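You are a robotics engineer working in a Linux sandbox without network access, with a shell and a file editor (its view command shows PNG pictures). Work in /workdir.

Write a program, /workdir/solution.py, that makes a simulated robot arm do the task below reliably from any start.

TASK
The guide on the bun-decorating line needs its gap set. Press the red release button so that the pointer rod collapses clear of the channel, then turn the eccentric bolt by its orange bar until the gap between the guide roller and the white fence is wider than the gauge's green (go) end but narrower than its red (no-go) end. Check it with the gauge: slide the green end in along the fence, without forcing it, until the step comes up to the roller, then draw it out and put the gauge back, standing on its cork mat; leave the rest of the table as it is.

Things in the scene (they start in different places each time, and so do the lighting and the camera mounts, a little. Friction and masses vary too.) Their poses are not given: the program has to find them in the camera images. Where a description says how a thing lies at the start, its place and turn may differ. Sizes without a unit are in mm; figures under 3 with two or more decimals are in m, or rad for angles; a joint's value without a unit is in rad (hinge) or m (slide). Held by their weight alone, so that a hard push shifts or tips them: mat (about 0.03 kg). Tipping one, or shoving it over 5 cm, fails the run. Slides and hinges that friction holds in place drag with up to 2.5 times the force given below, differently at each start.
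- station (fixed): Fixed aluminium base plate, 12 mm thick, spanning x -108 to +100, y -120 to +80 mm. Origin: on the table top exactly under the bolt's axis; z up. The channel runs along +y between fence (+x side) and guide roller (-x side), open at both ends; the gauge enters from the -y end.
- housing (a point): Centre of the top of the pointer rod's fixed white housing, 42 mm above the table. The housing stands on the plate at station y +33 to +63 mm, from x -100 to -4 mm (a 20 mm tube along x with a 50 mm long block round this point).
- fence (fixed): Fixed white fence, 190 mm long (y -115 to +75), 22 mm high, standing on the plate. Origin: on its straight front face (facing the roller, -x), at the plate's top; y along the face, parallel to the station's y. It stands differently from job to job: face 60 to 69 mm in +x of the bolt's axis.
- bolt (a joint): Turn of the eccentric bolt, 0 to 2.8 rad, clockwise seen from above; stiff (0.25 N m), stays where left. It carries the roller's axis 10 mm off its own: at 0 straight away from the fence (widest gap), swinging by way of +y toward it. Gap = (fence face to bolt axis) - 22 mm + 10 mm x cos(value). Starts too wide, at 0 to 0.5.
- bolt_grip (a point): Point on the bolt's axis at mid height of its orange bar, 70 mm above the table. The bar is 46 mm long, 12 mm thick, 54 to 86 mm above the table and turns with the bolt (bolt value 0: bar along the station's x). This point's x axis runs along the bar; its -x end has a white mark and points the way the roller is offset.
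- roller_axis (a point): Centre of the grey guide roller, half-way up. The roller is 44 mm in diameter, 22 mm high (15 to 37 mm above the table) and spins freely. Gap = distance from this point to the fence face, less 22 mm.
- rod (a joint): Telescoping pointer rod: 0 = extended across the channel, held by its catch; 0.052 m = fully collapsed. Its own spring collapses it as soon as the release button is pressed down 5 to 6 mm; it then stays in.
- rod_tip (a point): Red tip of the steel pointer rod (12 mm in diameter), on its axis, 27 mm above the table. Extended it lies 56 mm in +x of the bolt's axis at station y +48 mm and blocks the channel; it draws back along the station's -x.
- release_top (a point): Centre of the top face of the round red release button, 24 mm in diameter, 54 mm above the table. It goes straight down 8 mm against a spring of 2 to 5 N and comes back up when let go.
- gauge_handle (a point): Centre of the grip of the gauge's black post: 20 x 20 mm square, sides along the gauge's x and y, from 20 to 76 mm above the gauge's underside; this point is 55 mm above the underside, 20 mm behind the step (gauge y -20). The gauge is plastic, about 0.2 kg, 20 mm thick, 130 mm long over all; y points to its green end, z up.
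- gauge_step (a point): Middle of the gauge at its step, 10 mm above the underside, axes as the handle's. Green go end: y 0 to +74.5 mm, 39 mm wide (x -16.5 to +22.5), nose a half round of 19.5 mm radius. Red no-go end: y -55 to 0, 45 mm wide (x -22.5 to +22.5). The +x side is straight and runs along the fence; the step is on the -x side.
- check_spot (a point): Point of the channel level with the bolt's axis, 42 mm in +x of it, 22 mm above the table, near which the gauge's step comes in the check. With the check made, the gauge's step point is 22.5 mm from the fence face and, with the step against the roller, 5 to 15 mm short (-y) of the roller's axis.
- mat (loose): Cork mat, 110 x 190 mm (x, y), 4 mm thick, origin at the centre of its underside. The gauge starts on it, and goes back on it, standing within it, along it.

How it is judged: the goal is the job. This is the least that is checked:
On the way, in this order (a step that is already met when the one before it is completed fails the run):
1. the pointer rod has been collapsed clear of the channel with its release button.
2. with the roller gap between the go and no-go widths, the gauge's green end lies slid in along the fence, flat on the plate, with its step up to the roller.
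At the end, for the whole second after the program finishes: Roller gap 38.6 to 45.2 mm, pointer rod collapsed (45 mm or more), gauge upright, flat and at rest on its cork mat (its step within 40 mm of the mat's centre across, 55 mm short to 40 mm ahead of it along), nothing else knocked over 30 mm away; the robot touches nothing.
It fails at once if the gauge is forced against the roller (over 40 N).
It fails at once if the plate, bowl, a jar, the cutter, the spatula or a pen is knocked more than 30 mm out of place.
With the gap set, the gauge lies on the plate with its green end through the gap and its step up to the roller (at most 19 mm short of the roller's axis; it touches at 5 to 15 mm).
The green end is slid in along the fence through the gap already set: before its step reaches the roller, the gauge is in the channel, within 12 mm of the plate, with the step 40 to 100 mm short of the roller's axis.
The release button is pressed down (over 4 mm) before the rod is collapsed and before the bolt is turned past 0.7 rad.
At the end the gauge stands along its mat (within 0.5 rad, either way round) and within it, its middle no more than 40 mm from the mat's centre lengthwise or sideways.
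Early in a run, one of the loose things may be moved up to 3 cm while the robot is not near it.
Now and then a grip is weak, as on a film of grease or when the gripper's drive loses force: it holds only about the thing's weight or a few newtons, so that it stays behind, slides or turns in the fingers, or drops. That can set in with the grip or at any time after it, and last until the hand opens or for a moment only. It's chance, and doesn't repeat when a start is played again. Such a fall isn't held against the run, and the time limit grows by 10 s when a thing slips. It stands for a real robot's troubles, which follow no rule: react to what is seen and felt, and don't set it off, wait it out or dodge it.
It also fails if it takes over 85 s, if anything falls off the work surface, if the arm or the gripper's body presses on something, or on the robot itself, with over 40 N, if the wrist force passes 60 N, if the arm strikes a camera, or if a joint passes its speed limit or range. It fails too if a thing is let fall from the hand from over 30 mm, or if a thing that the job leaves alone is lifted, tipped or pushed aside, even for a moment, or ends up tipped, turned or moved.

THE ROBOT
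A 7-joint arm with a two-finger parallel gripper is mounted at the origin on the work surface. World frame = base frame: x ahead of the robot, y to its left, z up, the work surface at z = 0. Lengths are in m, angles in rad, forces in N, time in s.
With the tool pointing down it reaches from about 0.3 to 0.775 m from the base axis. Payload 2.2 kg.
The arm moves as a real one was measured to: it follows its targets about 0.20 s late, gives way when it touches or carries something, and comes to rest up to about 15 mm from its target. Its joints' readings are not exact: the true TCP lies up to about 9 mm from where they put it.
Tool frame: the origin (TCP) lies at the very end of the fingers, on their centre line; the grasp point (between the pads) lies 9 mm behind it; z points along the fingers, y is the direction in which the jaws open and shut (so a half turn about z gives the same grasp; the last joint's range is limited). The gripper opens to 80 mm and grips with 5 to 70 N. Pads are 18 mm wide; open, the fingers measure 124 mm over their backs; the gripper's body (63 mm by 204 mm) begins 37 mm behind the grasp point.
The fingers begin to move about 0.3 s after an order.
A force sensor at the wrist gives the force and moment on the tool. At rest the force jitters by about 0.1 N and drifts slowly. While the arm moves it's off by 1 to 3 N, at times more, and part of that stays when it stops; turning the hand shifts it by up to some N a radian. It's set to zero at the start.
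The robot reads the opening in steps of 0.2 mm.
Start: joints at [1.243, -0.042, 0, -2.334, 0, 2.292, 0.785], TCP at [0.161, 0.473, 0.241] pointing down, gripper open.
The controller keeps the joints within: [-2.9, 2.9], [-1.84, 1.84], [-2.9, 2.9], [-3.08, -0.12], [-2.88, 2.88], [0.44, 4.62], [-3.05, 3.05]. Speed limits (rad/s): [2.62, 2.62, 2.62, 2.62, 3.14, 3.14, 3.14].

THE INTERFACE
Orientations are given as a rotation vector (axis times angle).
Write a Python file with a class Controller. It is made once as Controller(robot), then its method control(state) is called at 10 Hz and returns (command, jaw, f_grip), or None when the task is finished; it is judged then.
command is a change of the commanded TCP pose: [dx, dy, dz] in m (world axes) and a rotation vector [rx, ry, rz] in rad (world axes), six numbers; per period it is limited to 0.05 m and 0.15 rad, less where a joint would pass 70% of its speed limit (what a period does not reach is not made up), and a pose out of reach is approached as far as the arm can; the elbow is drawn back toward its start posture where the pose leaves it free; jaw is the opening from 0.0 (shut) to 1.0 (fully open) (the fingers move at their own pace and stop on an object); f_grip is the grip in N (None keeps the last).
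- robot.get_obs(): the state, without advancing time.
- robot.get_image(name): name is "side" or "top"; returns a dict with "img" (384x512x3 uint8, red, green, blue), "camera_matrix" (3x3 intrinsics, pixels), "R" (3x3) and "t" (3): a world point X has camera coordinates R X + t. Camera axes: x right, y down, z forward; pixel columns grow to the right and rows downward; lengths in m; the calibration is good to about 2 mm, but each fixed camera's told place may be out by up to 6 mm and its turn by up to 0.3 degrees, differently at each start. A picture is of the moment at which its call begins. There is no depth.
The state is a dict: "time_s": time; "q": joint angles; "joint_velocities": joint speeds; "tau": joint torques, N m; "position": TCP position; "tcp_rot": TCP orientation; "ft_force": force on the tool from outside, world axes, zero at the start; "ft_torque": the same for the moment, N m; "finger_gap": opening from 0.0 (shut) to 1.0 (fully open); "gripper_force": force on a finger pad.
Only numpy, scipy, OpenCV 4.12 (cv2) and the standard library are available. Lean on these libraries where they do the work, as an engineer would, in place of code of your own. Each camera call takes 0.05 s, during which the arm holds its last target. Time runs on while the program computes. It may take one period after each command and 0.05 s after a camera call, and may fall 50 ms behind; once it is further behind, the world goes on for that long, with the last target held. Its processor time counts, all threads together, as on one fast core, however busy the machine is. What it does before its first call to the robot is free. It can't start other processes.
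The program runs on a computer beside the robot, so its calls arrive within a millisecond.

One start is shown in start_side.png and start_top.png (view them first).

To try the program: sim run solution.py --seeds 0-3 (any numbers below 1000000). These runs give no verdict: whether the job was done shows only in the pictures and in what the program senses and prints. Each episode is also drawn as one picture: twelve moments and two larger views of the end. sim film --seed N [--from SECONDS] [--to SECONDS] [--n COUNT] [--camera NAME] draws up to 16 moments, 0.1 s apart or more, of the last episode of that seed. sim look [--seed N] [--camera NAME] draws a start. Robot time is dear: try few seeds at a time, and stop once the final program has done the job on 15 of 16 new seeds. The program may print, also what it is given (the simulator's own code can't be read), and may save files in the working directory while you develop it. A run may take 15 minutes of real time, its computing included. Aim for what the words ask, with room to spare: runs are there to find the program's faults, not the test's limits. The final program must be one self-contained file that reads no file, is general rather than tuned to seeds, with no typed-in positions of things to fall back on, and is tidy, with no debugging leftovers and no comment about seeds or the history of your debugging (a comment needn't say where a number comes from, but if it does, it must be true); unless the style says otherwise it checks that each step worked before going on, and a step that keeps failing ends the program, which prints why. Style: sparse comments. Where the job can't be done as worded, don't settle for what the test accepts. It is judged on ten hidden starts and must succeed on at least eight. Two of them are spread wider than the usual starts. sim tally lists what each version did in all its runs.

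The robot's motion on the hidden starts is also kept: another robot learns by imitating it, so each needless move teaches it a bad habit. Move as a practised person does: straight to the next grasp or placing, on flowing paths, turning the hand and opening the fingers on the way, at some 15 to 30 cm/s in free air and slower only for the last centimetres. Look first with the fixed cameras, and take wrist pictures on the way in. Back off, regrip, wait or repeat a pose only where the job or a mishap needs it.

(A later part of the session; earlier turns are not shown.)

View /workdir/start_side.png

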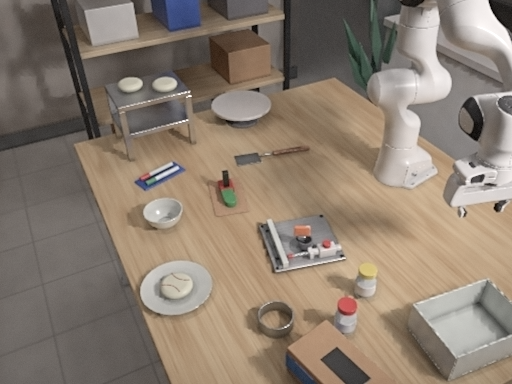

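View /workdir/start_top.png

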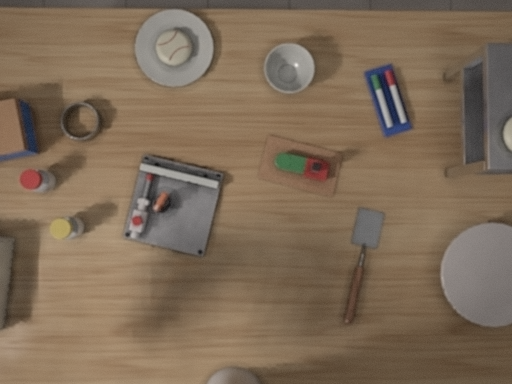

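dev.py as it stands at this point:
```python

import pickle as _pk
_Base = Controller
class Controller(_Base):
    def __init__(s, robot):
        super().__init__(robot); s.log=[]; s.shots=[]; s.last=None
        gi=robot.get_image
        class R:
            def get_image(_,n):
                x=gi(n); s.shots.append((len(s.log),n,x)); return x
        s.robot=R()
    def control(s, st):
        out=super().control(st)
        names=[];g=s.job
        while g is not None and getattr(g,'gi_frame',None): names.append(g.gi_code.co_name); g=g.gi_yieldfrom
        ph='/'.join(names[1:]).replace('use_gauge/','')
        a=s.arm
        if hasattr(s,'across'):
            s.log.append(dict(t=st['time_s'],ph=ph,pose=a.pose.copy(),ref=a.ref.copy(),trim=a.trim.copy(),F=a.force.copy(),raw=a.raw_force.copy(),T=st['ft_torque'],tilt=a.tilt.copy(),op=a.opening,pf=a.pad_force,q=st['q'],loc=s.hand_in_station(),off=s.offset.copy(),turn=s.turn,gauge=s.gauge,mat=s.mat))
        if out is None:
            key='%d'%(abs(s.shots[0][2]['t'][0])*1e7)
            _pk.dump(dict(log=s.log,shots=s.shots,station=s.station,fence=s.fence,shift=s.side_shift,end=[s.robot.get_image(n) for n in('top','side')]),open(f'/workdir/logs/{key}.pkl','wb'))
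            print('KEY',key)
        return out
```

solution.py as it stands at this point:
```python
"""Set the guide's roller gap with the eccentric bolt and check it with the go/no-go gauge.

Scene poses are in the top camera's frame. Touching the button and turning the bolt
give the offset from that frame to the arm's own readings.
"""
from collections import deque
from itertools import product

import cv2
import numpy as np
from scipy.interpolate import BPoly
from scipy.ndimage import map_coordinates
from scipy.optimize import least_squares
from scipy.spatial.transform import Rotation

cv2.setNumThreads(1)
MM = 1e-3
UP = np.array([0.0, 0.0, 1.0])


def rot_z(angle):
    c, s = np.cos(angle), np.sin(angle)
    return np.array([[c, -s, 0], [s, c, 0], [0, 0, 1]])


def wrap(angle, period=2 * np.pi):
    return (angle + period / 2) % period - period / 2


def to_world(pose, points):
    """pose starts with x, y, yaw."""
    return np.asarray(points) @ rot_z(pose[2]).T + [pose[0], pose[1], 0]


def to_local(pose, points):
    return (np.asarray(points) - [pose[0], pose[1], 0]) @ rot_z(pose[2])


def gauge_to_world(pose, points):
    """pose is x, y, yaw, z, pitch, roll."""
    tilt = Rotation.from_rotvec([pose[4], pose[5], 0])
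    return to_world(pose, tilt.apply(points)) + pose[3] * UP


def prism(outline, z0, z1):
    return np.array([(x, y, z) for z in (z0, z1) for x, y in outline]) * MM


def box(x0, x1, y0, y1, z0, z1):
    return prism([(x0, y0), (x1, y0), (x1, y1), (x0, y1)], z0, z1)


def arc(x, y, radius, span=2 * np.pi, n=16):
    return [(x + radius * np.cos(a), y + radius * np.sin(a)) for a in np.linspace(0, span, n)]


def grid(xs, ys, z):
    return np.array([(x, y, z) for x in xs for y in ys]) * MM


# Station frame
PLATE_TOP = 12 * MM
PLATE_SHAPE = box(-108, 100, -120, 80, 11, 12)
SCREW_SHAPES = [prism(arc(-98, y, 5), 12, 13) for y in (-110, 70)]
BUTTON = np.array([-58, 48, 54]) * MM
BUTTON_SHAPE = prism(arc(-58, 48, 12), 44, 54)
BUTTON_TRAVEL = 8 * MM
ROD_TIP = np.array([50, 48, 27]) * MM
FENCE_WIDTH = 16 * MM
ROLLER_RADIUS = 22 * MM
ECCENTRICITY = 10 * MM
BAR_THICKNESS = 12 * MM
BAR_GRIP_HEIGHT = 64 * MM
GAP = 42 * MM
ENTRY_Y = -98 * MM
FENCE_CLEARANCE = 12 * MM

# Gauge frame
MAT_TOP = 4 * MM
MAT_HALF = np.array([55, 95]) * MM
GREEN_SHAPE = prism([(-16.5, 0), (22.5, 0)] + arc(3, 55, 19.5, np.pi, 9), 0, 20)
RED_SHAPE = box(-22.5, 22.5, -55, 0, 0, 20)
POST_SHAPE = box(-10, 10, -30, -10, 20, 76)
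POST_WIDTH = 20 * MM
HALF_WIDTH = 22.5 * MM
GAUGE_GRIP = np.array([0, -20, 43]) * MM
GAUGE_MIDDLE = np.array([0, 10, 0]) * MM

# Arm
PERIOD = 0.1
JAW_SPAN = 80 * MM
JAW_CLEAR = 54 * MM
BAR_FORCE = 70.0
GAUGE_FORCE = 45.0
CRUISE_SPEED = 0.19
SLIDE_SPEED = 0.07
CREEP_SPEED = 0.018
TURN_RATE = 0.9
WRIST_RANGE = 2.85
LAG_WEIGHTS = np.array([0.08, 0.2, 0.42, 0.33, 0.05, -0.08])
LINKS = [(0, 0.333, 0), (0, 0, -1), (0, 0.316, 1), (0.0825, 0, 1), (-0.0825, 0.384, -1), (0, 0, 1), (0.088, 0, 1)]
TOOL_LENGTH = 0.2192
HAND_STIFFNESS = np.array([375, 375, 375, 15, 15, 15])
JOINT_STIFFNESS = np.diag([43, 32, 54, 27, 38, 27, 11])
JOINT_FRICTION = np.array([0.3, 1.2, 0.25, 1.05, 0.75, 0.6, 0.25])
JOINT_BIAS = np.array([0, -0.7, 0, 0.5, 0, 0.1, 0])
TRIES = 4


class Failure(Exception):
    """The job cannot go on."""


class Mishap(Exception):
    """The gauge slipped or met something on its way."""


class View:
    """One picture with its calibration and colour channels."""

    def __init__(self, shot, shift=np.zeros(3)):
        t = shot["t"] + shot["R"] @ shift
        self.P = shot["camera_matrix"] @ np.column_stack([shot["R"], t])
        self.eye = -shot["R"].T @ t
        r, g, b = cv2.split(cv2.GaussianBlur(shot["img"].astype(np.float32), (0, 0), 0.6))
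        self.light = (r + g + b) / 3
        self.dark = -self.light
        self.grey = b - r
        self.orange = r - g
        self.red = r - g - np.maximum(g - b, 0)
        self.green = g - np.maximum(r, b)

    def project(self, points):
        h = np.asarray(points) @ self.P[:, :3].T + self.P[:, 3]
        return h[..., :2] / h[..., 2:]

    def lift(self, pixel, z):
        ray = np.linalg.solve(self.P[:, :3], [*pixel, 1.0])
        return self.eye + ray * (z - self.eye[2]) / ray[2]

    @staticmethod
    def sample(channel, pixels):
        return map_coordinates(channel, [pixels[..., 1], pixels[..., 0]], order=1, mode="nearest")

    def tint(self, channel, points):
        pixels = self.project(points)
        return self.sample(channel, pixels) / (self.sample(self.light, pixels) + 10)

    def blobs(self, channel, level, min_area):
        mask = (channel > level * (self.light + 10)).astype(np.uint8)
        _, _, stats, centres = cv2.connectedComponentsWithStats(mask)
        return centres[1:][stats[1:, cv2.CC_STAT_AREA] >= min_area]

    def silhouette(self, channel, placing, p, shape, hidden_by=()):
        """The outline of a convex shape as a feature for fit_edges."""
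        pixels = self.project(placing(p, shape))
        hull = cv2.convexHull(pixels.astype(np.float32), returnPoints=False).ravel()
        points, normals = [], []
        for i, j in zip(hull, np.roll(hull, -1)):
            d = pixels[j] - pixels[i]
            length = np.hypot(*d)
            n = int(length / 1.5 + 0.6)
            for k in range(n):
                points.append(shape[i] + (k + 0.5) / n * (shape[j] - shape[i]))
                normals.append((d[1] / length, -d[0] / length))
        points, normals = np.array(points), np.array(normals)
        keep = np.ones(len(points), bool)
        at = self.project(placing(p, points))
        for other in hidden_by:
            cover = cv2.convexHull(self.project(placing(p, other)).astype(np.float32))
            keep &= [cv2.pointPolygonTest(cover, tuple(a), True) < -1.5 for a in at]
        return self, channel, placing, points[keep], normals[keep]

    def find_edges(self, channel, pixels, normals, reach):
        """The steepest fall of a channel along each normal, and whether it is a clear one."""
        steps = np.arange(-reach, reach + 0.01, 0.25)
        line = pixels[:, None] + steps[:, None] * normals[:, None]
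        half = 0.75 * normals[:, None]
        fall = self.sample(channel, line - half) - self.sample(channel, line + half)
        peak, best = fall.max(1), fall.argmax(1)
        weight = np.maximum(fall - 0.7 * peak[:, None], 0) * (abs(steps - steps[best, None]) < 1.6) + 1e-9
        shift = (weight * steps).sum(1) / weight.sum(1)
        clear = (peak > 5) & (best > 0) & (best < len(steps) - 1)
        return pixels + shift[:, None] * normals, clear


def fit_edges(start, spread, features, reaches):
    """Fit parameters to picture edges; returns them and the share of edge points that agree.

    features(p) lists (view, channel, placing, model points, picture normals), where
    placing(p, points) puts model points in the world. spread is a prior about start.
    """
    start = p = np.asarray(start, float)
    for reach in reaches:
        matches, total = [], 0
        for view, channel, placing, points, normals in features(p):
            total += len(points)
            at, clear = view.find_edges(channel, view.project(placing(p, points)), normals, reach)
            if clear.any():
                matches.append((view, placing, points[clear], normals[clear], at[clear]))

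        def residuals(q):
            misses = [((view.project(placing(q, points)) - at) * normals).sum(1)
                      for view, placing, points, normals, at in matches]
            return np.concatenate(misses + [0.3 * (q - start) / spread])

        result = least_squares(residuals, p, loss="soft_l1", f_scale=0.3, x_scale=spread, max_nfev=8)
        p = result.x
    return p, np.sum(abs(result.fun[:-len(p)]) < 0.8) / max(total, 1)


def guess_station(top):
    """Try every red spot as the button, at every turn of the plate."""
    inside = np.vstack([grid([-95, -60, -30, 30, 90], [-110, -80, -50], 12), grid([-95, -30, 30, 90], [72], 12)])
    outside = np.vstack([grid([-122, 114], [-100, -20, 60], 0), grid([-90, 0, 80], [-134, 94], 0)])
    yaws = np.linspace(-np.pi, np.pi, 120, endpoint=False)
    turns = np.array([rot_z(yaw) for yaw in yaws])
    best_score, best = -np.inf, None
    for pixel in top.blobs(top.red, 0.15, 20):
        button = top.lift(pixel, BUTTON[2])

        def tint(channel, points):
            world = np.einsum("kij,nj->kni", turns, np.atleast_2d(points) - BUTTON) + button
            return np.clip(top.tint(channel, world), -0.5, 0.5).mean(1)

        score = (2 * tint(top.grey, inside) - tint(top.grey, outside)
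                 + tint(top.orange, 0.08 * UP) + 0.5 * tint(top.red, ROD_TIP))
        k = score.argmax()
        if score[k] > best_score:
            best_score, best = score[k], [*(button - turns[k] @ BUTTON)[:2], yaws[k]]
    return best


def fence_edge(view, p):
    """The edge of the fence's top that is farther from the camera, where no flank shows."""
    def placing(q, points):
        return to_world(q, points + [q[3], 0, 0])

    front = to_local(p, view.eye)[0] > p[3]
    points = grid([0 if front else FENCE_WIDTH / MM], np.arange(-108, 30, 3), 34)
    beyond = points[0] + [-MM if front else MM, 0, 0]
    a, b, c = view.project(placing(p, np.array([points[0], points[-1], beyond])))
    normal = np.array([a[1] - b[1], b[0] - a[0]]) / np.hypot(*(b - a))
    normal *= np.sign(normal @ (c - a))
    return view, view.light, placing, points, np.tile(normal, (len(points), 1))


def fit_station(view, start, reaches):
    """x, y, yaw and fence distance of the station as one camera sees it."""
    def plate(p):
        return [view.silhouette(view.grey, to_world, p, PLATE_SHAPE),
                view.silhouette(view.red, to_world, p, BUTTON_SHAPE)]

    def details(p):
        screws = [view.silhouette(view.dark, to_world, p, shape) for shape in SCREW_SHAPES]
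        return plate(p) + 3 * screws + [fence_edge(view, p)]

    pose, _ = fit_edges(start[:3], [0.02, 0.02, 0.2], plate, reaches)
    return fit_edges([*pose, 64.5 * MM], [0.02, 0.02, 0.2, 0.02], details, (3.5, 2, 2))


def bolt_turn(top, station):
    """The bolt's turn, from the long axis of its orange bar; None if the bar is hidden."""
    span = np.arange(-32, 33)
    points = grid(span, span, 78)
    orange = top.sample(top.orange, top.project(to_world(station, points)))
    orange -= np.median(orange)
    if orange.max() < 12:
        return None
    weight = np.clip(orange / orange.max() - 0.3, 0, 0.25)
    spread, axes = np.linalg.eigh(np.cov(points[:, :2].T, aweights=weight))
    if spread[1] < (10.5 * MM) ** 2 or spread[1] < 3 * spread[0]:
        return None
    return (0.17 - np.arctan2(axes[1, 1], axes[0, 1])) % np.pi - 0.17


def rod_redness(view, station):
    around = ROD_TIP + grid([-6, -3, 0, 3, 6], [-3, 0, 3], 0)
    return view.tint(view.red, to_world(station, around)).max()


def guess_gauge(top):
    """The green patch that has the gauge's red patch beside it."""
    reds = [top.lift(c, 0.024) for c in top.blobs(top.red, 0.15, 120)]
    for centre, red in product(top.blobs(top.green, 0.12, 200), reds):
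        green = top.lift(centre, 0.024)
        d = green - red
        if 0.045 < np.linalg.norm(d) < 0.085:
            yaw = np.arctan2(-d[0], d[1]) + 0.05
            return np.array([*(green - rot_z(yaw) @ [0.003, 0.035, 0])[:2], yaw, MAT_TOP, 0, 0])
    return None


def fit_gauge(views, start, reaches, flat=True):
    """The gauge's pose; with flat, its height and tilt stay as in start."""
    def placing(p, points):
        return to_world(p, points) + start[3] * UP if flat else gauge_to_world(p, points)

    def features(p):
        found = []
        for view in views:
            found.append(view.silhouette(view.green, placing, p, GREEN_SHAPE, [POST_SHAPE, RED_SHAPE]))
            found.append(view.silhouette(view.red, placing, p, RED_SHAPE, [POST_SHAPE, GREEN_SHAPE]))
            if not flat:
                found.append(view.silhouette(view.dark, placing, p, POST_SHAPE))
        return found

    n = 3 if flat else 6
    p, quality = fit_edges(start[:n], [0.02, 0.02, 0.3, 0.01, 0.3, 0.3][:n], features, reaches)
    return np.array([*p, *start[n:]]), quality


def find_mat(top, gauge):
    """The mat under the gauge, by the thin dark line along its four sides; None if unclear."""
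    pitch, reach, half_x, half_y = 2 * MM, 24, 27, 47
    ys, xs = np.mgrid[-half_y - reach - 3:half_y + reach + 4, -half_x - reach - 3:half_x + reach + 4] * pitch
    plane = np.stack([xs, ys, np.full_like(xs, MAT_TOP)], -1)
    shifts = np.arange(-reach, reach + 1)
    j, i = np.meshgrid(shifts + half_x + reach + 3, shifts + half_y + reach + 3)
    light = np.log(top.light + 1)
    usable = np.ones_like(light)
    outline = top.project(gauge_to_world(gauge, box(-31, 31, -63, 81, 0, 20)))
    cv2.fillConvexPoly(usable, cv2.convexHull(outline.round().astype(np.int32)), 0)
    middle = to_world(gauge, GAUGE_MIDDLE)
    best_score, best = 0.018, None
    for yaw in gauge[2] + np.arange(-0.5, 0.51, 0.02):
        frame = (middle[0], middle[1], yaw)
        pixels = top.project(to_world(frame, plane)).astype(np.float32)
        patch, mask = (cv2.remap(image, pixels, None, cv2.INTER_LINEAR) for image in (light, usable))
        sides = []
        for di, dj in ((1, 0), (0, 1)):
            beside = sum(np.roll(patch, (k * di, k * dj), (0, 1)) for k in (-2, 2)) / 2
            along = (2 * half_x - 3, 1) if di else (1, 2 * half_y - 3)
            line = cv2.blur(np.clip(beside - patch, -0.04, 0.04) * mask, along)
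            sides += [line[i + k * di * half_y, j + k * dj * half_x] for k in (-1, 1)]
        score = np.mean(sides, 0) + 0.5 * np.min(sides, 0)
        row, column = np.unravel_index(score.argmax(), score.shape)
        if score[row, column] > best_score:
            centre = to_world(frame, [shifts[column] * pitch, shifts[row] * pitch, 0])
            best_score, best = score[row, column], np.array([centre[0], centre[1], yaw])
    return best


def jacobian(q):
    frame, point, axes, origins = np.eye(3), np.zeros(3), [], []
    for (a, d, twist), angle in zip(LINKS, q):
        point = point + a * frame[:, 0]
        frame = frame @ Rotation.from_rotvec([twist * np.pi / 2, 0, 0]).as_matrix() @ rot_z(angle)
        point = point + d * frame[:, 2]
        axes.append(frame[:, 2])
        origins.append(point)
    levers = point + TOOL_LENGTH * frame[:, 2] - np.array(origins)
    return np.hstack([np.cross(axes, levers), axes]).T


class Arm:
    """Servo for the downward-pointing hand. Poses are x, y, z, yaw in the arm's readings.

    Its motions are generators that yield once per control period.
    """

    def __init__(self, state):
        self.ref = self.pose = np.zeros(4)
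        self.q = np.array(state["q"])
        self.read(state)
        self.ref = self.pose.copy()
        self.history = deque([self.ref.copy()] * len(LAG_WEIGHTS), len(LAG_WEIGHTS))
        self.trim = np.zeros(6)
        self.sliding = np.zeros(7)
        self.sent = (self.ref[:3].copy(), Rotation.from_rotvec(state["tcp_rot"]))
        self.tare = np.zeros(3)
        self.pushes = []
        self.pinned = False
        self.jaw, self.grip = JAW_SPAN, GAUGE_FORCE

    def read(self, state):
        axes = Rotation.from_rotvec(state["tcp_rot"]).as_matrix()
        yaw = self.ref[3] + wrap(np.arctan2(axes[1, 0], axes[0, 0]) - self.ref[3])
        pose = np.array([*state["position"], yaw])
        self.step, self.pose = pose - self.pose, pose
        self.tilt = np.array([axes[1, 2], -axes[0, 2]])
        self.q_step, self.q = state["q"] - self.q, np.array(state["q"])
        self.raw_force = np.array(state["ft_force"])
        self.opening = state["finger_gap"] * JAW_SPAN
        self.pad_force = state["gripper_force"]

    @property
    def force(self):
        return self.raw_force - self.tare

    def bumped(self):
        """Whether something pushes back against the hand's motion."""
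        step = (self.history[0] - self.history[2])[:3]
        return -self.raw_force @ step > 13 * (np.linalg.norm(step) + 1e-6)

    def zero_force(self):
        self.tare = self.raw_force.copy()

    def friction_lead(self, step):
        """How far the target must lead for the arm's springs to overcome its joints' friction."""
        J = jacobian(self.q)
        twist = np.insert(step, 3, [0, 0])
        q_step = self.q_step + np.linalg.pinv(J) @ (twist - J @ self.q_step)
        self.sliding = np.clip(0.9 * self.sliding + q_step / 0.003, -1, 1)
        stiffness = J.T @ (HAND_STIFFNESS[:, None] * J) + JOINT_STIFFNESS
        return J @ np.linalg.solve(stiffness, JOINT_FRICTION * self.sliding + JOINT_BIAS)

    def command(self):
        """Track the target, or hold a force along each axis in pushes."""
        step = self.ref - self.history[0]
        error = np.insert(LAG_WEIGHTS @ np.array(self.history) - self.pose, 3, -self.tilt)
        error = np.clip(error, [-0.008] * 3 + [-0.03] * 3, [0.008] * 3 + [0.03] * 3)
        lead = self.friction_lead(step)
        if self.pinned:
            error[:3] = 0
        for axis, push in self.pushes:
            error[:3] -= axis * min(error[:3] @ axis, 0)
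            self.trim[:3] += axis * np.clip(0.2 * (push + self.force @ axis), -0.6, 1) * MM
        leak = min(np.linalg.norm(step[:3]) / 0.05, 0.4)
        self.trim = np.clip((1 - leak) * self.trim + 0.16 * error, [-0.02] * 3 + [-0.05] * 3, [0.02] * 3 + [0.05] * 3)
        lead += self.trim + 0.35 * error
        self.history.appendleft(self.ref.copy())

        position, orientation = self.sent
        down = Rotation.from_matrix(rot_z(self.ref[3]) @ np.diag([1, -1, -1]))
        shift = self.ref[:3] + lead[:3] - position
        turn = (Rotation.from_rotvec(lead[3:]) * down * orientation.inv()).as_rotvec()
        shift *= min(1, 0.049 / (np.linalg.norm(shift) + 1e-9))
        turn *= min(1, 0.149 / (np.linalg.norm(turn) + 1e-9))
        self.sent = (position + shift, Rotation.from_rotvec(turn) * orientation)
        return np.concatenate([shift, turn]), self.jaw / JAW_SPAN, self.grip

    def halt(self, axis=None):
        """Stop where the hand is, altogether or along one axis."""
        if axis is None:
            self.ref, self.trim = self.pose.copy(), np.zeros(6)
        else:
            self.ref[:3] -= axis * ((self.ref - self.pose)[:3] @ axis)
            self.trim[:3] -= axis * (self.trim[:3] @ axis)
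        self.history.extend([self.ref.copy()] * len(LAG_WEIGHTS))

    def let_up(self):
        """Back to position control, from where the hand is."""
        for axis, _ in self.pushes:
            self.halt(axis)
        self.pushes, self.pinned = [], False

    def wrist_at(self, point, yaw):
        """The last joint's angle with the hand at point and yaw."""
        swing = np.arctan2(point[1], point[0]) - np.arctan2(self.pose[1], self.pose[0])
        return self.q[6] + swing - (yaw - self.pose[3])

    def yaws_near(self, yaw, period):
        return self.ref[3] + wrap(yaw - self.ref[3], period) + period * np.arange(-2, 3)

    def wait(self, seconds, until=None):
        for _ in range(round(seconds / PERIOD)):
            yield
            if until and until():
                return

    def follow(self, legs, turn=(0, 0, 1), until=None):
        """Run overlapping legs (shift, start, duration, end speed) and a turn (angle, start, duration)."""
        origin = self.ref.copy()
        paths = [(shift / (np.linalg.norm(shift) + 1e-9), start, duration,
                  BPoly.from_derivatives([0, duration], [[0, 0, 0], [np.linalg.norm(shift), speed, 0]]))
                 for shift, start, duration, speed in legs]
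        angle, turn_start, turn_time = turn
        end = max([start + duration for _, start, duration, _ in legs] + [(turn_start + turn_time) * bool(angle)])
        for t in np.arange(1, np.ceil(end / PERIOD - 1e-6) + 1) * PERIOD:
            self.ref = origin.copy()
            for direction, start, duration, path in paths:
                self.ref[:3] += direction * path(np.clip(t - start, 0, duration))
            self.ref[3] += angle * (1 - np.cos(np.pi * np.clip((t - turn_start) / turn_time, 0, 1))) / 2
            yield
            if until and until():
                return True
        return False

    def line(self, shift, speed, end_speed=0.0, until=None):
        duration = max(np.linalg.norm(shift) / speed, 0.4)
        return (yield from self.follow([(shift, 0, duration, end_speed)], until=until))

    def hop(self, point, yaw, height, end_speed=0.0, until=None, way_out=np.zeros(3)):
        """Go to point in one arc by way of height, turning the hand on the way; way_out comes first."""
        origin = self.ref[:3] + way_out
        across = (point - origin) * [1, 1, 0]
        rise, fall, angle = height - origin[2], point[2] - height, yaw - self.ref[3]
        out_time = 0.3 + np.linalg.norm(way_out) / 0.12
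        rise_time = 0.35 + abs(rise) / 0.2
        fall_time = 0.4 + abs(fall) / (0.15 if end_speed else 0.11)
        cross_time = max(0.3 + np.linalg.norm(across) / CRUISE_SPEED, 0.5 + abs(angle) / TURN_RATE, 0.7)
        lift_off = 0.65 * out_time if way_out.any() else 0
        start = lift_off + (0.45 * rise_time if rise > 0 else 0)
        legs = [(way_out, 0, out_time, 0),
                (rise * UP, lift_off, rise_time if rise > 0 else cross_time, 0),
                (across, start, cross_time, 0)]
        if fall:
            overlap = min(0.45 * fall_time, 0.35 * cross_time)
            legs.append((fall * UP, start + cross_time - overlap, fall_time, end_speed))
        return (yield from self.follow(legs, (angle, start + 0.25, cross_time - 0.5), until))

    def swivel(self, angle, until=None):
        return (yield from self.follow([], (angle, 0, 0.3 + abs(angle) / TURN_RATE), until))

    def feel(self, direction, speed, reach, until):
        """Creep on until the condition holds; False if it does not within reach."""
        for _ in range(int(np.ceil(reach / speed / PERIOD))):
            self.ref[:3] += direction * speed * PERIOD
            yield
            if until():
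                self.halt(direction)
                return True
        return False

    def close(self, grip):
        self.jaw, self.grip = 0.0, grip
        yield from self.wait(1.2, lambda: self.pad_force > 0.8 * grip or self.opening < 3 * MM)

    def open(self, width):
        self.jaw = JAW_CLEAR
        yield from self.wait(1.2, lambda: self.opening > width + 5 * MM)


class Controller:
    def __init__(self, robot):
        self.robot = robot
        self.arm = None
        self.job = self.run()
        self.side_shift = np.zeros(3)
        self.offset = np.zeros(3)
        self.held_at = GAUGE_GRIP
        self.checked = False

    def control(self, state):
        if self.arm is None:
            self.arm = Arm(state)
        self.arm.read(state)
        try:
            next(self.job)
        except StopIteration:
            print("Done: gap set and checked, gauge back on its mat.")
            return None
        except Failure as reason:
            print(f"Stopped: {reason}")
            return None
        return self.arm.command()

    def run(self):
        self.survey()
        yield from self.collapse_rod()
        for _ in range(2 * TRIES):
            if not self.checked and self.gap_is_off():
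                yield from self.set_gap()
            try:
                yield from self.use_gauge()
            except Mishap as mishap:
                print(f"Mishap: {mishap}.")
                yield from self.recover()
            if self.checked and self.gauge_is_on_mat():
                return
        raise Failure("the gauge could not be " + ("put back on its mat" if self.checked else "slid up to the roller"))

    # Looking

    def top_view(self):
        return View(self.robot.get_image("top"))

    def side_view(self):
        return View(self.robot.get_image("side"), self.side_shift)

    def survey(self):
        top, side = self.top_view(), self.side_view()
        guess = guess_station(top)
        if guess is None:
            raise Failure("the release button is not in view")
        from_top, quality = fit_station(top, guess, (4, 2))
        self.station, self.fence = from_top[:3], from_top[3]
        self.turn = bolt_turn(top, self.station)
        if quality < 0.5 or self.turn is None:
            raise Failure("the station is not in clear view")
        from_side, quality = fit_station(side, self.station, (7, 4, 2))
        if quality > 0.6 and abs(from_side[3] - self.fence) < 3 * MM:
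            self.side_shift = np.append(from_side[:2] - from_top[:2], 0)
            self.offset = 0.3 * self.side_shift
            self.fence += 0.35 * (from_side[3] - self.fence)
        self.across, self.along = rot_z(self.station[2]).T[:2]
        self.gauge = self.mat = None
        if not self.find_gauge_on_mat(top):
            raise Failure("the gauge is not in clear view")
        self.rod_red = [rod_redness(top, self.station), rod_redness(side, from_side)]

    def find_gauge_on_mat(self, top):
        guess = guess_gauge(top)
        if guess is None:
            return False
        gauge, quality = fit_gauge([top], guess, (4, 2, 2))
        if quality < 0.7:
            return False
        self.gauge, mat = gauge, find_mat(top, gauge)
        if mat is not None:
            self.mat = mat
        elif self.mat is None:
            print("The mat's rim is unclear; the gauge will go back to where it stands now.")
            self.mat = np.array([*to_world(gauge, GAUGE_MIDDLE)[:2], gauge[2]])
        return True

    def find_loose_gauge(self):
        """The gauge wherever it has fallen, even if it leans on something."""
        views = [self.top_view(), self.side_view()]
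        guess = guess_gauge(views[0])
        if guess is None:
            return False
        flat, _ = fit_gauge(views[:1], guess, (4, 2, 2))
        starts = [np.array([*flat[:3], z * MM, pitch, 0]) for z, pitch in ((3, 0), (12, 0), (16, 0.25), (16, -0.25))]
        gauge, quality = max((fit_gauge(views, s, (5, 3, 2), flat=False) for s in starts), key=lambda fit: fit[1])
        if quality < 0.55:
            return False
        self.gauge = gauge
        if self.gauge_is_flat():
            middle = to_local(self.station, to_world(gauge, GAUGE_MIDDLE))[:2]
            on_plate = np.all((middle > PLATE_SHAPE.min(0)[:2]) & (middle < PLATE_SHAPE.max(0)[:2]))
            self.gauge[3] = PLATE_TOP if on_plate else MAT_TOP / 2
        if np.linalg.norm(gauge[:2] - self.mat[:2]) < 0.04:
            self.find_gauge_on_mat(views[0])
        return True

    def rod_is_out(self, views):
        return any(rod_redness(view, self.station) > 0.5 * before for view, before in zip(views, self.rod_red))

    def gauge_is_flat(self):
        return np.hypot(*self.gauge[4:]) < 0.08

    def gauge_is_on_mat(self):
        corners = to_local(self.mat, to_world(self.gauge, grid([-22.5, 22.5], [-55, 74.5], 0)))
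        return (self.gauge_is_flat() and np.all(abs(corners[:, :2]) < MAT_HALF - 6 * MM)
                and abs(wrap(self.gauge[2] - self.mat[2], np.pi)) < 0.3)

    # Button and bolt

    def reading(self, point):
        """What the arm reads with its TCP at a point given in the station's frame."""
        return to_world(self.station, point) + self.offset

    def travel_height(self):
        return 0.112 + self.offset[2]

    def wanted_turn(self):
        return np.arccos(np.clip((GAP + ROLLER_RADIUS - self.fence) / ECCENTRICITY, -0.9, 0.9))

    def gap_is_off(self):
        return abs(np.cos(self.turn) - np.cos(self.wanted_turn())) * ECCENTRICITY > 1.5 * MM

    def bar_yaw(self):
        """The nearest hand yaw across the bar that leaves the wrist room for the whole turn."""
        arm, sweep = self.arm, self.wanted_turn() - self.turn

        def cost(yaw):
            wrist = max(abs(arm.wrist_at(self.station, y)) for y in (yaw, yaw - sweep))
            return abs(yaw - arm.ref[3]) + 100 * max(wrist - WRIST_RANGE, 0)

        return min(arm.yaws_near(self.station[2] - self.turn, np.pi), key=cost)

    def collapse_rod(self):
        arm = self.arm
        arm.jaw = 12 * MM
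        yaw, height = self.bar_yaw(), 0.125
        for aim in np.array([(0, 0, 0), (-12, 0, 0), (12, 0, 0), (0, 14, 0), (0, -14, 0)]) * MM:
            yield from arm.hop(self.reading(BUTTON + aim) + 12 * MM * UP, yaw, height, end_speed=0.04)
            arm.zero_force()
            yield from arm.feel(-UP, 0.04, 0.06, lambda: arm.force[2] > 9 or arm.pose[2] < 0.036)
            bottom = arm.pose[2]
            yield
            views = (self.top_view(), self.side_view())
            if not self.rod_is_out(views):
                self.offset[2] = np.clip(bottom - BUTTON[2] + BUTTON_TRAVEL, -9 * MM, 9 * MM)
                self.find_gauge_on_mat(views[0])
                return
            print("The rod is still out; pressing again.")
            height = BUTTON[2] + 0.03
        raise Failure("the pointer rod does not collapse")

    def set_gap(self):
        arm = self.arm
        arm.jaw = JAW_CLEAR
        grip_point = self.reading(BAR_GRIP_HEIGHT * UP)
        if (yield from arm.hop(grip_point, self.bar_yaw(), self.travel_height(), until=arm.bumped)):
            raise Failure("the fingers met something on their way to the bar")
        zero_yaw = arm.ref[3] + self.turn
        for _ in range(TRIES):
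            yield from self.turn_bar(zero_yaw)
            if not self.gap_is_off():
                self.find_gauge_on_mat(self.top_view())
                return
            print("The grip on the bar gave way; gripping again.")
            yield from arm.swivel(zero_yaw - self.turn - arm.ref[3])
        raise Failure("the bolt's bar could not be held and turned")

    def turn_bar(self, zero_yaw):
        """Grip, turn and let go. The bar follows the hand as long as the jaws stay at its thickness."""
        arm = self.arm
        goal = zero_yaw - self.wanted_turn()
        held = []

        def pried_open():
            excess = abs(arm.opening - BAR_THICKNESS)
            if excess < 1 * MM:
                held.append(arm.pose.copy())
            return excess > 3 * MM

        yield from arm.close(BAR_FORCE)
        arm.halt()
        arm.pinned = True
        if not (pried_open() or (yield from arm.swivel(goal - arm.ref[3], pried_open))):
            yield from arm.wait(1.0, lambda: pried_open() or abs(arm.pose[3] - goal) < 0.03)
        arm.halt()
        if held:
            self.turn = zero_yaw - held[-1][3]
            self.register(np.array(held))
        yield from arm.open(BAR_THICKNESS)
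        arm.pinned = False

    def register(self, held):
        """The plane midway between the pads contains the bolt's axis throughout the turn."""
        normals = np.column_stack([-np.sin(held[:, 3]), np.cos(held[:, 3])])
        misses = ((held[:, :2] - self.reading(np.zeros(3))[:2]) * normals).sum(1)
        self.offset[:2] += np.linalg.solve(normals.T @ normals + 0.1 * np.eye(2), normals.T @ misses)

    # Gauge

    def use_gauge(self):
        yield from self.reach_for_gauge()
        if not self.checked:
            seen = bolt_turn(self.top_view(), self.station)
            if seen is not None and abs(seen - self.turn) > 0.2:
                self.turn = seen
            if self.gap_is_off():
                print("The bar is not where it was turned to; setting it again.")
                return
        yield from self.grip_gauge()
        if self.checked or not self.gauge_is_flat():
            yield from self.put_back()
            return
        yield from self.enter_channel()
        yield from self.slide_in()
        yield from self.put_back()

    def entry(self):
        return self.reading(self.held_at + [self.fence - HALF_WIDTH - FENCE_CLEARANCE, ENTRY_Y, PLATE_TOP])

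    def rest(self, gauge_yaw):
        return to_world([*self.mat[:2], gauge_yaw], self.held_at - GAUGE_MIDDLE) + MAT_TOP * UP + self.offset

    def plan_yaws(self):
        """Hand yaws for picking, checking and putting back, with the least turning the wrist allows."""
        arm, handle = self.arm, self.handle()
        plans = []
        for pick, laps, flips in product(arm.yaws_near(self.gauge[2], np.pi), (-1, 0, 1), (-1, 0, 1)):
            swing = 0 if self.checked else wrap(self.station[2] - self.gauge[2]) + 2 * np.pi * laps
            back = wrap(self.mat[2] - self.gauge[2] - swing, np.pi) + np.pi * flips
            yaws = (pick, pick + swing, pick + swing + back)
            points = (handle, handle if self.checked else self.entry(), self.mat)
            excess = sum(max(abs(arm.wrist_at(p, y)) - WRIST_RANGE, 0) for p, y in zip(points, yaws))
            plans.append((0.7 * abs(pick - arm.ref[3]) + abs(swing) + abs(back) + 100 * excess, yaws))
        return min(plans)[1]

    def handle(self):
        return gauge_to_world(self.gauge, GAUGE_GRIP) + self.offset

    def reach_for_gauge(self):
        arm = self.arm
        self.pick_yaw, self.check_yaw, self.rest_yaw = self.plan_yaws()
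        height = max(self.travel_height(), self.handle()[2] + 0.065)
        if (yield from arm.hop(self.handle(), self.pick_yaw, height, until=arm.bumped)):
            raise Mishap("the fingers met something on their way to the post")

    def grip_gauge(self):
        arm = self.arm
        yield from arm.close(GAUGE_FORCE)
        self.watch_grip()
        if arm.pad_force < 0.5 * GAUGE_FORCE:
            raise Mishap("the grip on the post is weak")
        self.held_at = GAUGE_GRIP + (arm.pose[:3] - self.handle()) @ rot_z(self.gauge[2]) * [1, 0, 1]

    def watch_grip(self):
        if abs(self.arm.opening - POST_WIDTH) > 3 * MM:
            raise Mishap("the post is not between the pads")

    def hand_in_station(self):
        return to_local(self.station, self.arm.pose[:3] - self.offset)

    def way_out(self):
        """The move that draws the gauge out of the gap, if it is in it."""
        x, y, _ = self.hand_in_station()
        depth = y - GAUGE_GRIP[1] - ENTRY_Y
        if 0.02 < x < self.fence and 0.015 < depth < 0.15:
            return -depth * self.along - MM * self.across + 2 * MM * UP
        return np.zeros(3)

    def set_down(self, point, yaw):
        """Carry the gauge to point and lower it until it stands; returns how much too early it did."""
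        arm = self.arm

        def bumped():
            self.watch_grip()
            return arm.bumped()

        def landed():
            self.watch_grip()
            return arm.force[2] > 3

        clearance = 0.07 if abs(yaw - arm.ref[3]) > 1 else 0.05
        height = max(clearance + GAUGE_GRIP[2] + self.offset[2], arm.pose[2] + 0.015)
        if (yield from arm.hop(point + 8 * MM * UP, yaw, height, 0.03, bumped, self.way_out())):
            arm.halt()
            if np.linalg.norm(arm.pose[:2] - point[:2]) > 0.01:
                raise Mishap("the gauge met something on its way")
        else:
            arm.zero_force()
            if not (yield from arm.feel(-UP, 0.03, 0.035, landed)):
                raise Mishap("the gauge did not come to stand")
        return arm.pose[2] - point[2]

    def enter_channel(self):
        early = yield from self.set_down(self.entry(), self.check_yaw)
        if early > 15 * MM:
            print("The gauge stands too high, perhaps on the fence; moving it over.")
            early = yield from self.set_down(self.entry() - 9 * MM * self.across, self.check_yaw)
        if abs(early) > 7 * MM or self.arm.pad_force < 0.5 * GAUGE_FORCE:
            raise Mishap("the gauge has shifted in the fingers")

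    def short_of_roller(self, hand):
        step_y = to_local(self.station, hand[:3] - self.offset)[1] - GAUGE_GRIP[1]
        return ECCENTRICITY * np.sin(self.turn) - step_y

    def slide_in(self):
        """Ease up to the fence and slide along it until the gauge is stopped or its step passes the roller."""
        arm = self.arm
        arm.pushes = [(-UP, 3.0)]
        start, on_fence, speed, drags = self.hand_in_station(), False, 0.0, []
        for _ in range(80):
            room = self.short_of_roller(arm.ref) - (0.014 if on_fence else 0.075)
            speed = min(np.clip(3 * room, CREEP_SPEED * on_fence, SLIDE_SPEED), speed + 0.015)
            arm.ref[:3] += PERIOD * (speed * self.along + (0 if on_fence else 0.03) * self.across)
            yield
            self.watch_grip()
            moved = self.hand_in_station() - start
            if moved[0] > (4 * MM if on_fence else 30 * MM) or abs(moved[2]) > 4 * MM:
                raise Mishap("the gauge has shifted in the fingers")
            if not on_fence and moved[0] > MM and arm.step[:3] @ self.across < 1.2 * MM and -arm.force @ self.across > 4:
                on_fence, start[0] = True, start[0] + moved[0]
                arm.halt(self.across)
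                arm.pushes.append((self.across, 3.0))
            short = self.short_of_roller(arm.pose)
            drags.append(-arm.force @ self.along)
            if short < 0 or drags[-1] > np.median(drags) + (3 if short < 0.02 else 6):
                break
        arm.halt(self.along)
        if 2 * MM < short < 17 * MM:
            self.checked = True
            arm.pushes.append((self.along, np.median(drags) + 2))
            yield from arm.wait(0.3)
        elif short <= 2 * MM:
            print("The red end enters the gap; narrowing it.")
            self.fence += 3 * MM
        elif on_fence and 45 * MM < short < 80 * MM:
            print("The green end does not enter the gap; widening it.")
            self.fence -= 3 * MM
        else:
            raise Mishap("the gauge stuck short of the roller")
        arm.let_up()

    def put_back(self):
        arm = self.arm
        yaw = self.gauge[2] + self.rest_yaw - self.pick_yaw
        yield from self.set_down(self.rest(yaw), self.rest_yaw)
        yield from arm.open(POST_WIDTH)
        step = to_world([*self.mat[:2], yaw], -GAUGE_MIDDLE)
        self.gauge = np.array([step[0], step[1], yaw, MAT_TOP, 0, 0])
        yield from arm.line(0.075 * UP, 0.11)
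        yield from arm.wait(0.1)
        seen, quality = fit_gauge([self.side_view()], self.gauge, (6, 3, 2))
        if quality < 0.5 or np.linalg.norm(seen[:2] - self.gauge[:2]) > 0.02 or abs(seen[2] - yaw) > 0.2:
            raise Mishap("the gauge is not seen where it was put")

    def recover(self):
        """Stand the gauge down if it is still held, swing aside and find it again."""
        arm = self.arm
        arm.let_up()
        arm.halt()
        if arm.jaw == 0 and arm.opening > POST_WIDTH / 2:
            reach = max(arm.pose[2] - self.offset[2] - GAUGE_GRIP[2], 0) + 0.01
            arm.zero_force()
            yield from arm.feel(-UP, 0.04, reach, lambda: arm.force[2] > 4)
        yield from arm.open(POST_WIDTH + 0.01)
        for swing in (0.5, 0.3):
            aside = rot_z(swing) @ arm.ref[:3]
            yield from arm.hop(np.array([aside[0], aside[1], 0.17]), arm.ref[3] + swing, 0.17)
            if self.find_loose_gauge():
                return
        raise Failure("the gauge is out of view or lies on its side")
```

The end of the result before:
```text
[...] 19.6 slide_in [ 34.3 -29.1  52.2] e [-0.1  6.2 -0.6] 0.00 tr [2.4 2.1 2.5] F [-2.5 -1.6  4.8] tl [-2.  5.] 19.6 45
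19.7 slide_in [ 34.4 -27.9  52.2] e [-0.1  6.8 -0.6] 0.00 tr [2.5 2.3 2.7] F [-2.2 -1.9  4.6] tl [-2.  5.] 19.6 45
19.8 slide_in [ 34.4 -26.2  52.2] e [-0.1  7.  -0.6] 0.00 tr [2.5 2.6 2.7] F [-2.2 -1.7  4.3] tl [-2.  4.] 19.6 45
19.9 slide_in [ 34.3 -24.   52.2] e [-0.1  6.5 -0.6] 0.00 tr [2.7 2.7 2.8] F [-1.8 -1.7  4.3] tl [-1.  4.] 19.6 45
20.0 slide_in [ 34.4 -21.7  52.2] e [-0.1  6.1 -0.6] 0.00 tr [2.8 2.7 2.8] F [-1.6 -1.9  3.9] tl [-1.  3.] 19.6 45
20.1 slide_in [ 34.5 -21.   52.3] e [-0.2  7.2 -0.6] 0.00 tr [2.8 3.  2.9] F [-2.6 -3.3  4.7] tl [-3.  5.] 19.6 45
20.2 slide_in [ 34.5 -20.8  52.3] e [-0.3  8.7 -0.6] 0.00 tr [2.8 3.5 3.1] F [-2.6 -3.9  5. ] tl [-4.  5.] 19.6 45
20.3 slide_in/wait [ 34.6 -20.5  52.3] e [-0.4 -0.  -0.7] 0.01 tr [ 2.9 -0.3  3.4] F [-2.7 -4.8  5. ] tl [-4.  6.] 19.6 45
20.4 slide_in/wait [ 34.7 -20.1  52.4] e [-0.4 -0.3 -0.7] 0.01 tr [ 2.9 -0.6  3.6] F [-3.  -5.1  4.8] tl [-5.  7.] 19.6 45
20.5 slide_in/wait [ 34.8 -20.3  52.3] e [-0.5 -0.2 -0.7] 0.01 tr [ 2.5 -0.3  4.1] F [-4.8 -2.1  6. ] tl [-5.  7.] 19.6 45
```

```bash
cd /workdir; python3 - <<'E'
t=open('solution.py').read()
def rep(a,b):
    global t
    assert t.count(a)==1,(t.count(a),a)
    t=t.replace(a,b)
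rep("FENCE_CLEARANCE = 12","FENCE_CLEARANCE = 14")
rep("(4 * MM if on_fence else 30 * MM)","(4 * MM if on_fence else 32 * MM)")
rep("""            if not on_fence and moved[0] > MM and arm.step[:3] @ self.across < 1.2 * MM and -arm.force @ self.across > 4:
""","""            held_back = arm.step[:3] @ self.across < 1.2 * MM and -arm.force @ self.across > 4
            if held_back and moved[0] > MM and not on_fence:
""")
rep("""            if short < 0 or drags[-1] > np.median(drags) + (3 if short < 0.02 else 6):
                break
""","""            rise = np.array(drags[-2:]) - np.median(drags)
            if short < 0 or rise.min() > 5 or (short < 17 * MM and rise[-1] > 3):
                break
""")
rep("""            self.checked = True
""","""            print(f"The green end goes in; the step stops {short / MM:.0f} mm short of the roller's axis.")
            self.checked = True
""")
rep("""    def line(self, shift, speed, end_speed=0.0, until=None):
        duration = max(np.linalg.norm(shift) / speed, 0.4)
        return (yield from self.follow([(shift, 0, duration, end_speed)], until=until))

""","")
rep("""        yield from arm.line(0.075 * UP, 0.11)
""","""        yield from arm.follow([(0.075 * UP, 0, 0.7, 0)])
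""")
rep("""        self.side_shift = np.zeros(3)
        self.offset""","""        self.station = self.across = self.along = self.fence = self.turn = self.rod_red = None
        self.gauge = self.mat = None
        self.pick_yaw = self.check_yaw = self.rest_yaw = None
        self.side_shift = np.zeros(3)
        self.offset""")
rep("""rot_z(self.station[2]).T[:2]
        self.gauge = self.mat = None
""","""rot_z(self.station[2]).T[:2]
""")
rep("""        if self.checked or not self.gauge_is_flat():
            yield from self.put_back()
            return
        yield from self.enter_channel()
        yield from self.slide_in()
""","""        # A gauge picked up leaning goes to the mat first, to be gripped anew.
        if not self.checked and self.gauge_is_flat():
            yield from self.enter_channel()
            yield from self.slide_in()
""")
rep("""            bottom = arm.pose[2]
            yield
""","""            bottom = arm.pose[2]
            yield from arm.wait(0.1)
""")
rep("""        if len(points) == 0: pass""","") if False else None
open('solution.py','w').write(t)
E
sed -i "s/hasattr(s,'across')/s.across is not None/" dev.py
awk 'length>120' solution.py; python3 -m pyflakes solution.py 2>/dev/null; sim run solution.py --seeds 1000-1007 | sed 's/(forces.*limit)//' | grep -v printed
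```

```text
seed 1000: ran (24.62 s, 0.07 s of it while the program computed)
  peaks : {'wrist_N': 17.7, 'joint_speed': 0.55}
    The green end goes in; the step stops 10 mm short of the roller's axis.
    Done: gap set and checked, gauge back on its mat.
seed 1001: ran (26.62 s, 0.07 s of it while the program computed)
  peaks : {'wrist_N': 19.1, 'joint_speed': 0.43}
    The green end goes in; the step stops 8 mm short of the roller's axis.
    Done: gap set and checked, gauge back on its mat.
seed 1002: ran (25.22 s, 0.07 s of it while the program computed)
  peaks : {'wrist_N': 20.39, 'joint_speed': 0.6}
    The green end goes in; the step stops 12 mm short of the roller's axis.
    Done: gap set and checked, gauge back on its mat.
seed 1003: ran (24.12 s, 0.07 s of it while the program computed)
  peaks : {'wrist_N': 20.72, 'joint_speed': 0.58}
    The green end goes in; the step stops 9 mm short of the roller's axis.
    Done: gap set and checked, gauge back on its mat.
seed 1004: ran (25.22 s, 0.07 s of it while the program computed)
  peaks : {'wrist_N': 18.17, 'joint_speed': 0.61}
    The green end goes in; the step stops 9 mm short of the roller's axis.
    Done: gap set and checked, gauge back on its mat.
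seed 1005: ran (28.32 s, 0.07 s of it while the program computed)
  peaks : {'wrist_N': 19.34, 'joint_speed': 0.58}
    The green end goes in; the step stops 9 mm short of the roller's axis.
    Done: gap set and checked, gauge back on its mat.
seed 1006: ran (25.72 s, 0.07 s of it while the program computed)
  peaks : {'wrist_N': 20.6, 'joint_speed': 0.62}
    The green end goes in; the step stops 10 mm short of the roller's axis.
    Done: gap set and checked, gauge back on its mat.
seed 1007: ran (26.02 s, 0.07 s of it while the program computed)
  peaks : {'wrist_N': 18.49, 'joint_speed': 0.63}
    The green end goes in; the step stops 10 mm short of the roller's axis.
    Done: gap set and checked, gauge back on its mat.
seed 1000 drawn, picture: /workdir/pics/film_71_1000.png
seed 1001 drawn, picture: /workdir/pics/film_71_1001.png
seed 1002 drawn, picture: /workdir/pics/film_71_1002.png
seed 1003 drawn, picture: /workdir/pics/film_71_1003.png
seed 1004 drawn, picture: /workdir/pics/film_71_1004.png
seed 1005 drawn, picture: /workdir/pics/film_71_1005.png
seed 1006 drawn, picture: /workdir/pics/film_71_1006.png
seed 1007 drawn, picture: /workdir/pics/film_71_1007.png
8 run
```

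```bash
cd /workdir; sim run solution.py --seeds 1008-1015 | sed 's/(forces.*limit)//' | grep -v 'printed\|drawn'; sim tally | tail -3; python3 - <<'E'
import cv2,glob,numpy as np
T=[]
for s in range(1000,1016):
    im=cv2.imread(sorted(glob.glob(f'pics/film_*_{s}.png'))[-1]);h=im.shape[0]
    T.append(cv2.putText(cv2.resize(im[h-450+110:h-10,700:1160],None,fx=1,fy=1),str(s),(5,20),0,.6,(0,255,255),2))
cv2.imwrite('ends.png',np.vstack([np.hstack(T[i*4:i*4+4]) for i in range(4)]))
E
```

View /workdir/ends.png

```text
seed 1008: ran (26.02 s, 0.07 s of it while the program computed)
  peaks : {'wrist_N': 19.57, 'joint_speed': 0.58}
    The green end goes in; the step stops 10 mm short of the roller's axis.
    Done: gap set and checked, gauge back on its mat.
seed 1009: ran (25.92 s, 0.07 s of it while the program computed)
  peaks : {'wrist_N': 21.27, 'joint_speed': 0.64}
    The green end goes in; the step stops 12 mm short of the roller's axis.
    Done: gap set and checked, gauge back on its mat.
seed 1010: ran (26.52 s, 0.07 s of it while the program computed)
  peaks : {'wrist_N': 20.79, 'joint_speed': 0.62}
    The green end goes in; the step stops 9 mm short of the roller's axis.
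    Done: gap set and checked, gauge back on its mat.
seed 1011: ran (29.12 s, 0.07 s of it while the program computed)
  peaks : {'wrist_N': 18.75, 'joint_speed': 0.63}
    The green end goes in; the step stops 9 mm short of the roller's axis.
    Done: gap set and checked, gauge back on its mat.
seed 1012: ran (26.32 s, 0.07 s of it while the program computed)
  peaks : {'wrist_N': 20.38, 'joint_speed': 0.5}
    The green end goes in; the step stops 9 mm short of the roller's axis.
    Done: gap set and checked, gauge back on its mat.
seed 1013: ran (25.92 s, 0.07 s of it while the program computed)
  peaks : {'wrist_N': 19.25, 'joint_speed': 0.6}
    The green end goes in; the step stops 11 mm short of the roller's axis.
    Done: gap set and checked, gauge back on its mat.
seed 1014: ran (25.62 s, 0.07 s of it while the program computed)
  peaks : {'wrist_N': 18.23, 'joint_speed': 0.5}
    The green end goes in; the step stops 11 mm short of the roller's axis.
    Done: gap set and checked, gauge back on its mat.
seed 1015: ran (27.03 s, 0.08 s of it while the program computed)
  peaks : {'wrist_N': 17.95, 'joint_speed': 0.6}
    The green end goes in; the step stops 11 mm short of the roller's axis.
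    Done: gap set and checked, gauge back on its mat.
8 run
version 11, trial.py: 4 runs, on seeds 20-23; peak wrist force 22 N, highest fall 0 mm, largest shift of a thing to be left alone 0 mm
version 12, trial.py: 2 runs, on seeds 125-126; peak wrist force 20 N, highest fall 0 mm, largest shift of a thing to be left alone 0 mm
version 13, solution.py as it stands: 16 runs, on seeds 1000-1015; peak wrist force 21 N, highest fall 0 mm, largest shift of a thing to be left alone 0 mm
```

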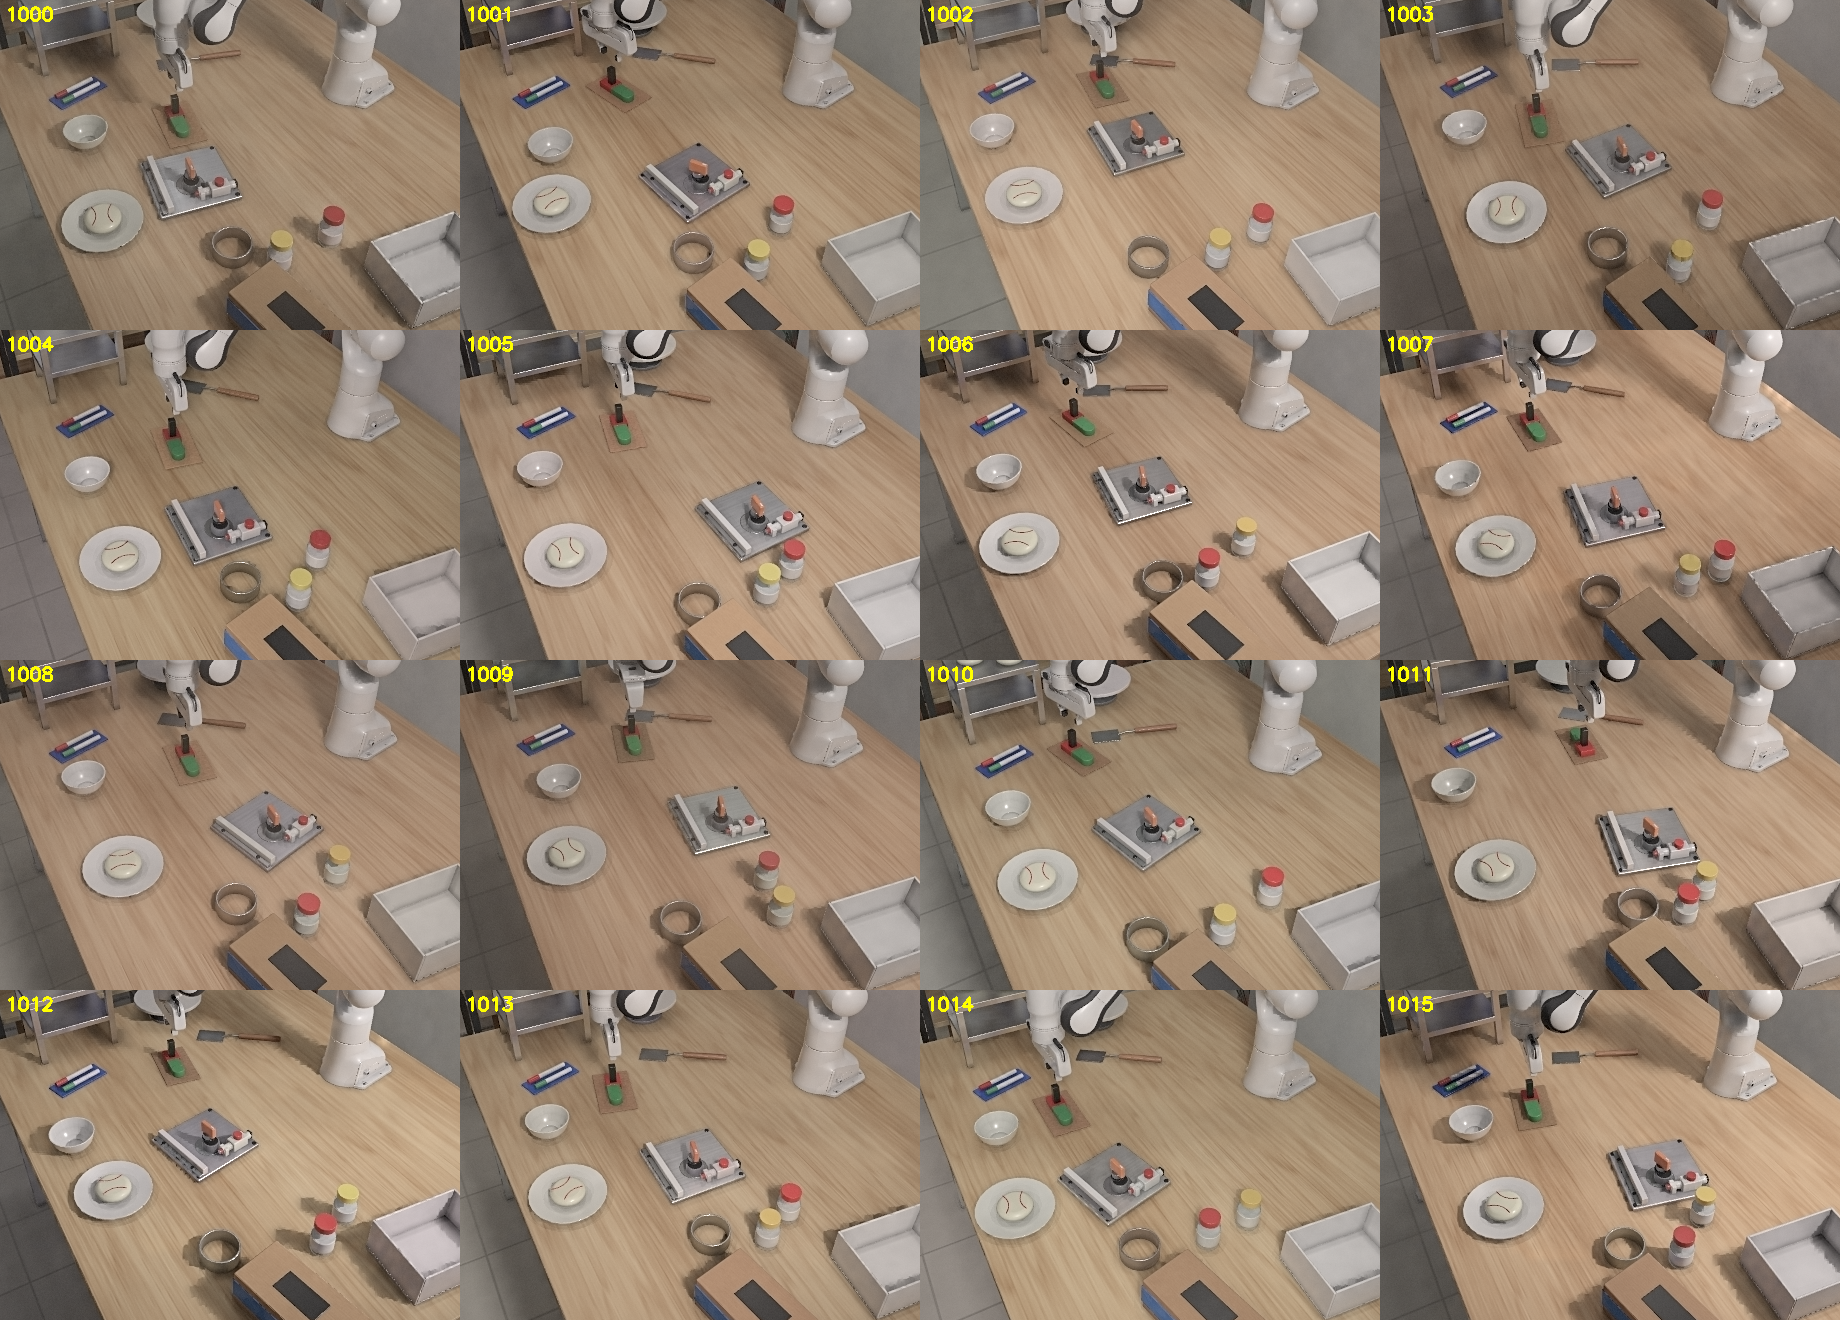

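```bash
cd /workdir; grep -n -i 'seed\|debug\|pickle\|open(' solution.py; grep -n '#' solution.py; python3 - <<'E'
import re
t=open('solution.py').read()
names=set(re.findall(r'(?m)^([A-Z_]+) =',t))|set(re.findall(r'def (\w+)',t))
print('unused:',[n for n in names if len(re.findall(r'\b'+n+r'\b',t))<2], len(t.splitlines()),'lines')
E
```

```text
516:    def open(self, width):
703:        def pried_open():
712:        if not (pried_open() or (yield from arm.swivel(goal - arm.ref[3], pried_open))):
713:            yield from arm.wait(1.0, lambda: pried_open() or abs(arm.pose[3] - goal) < 0.03)
718:        yield from arm.open(BAR_THICKNESS)
877:        yield from arm.open(POST_WIDTH)
895:        yield from arm.open(POST_WIDTH + 0.01)
61:# Station frame
78:# Gauge frame
89:# Arm
563:    # Looking
637:    # Button and bolt
727:    # Gauge
739:        # A gauge picked up leaning goes to the mat first, to be gripped anew.
unused: [] 901 lines
```

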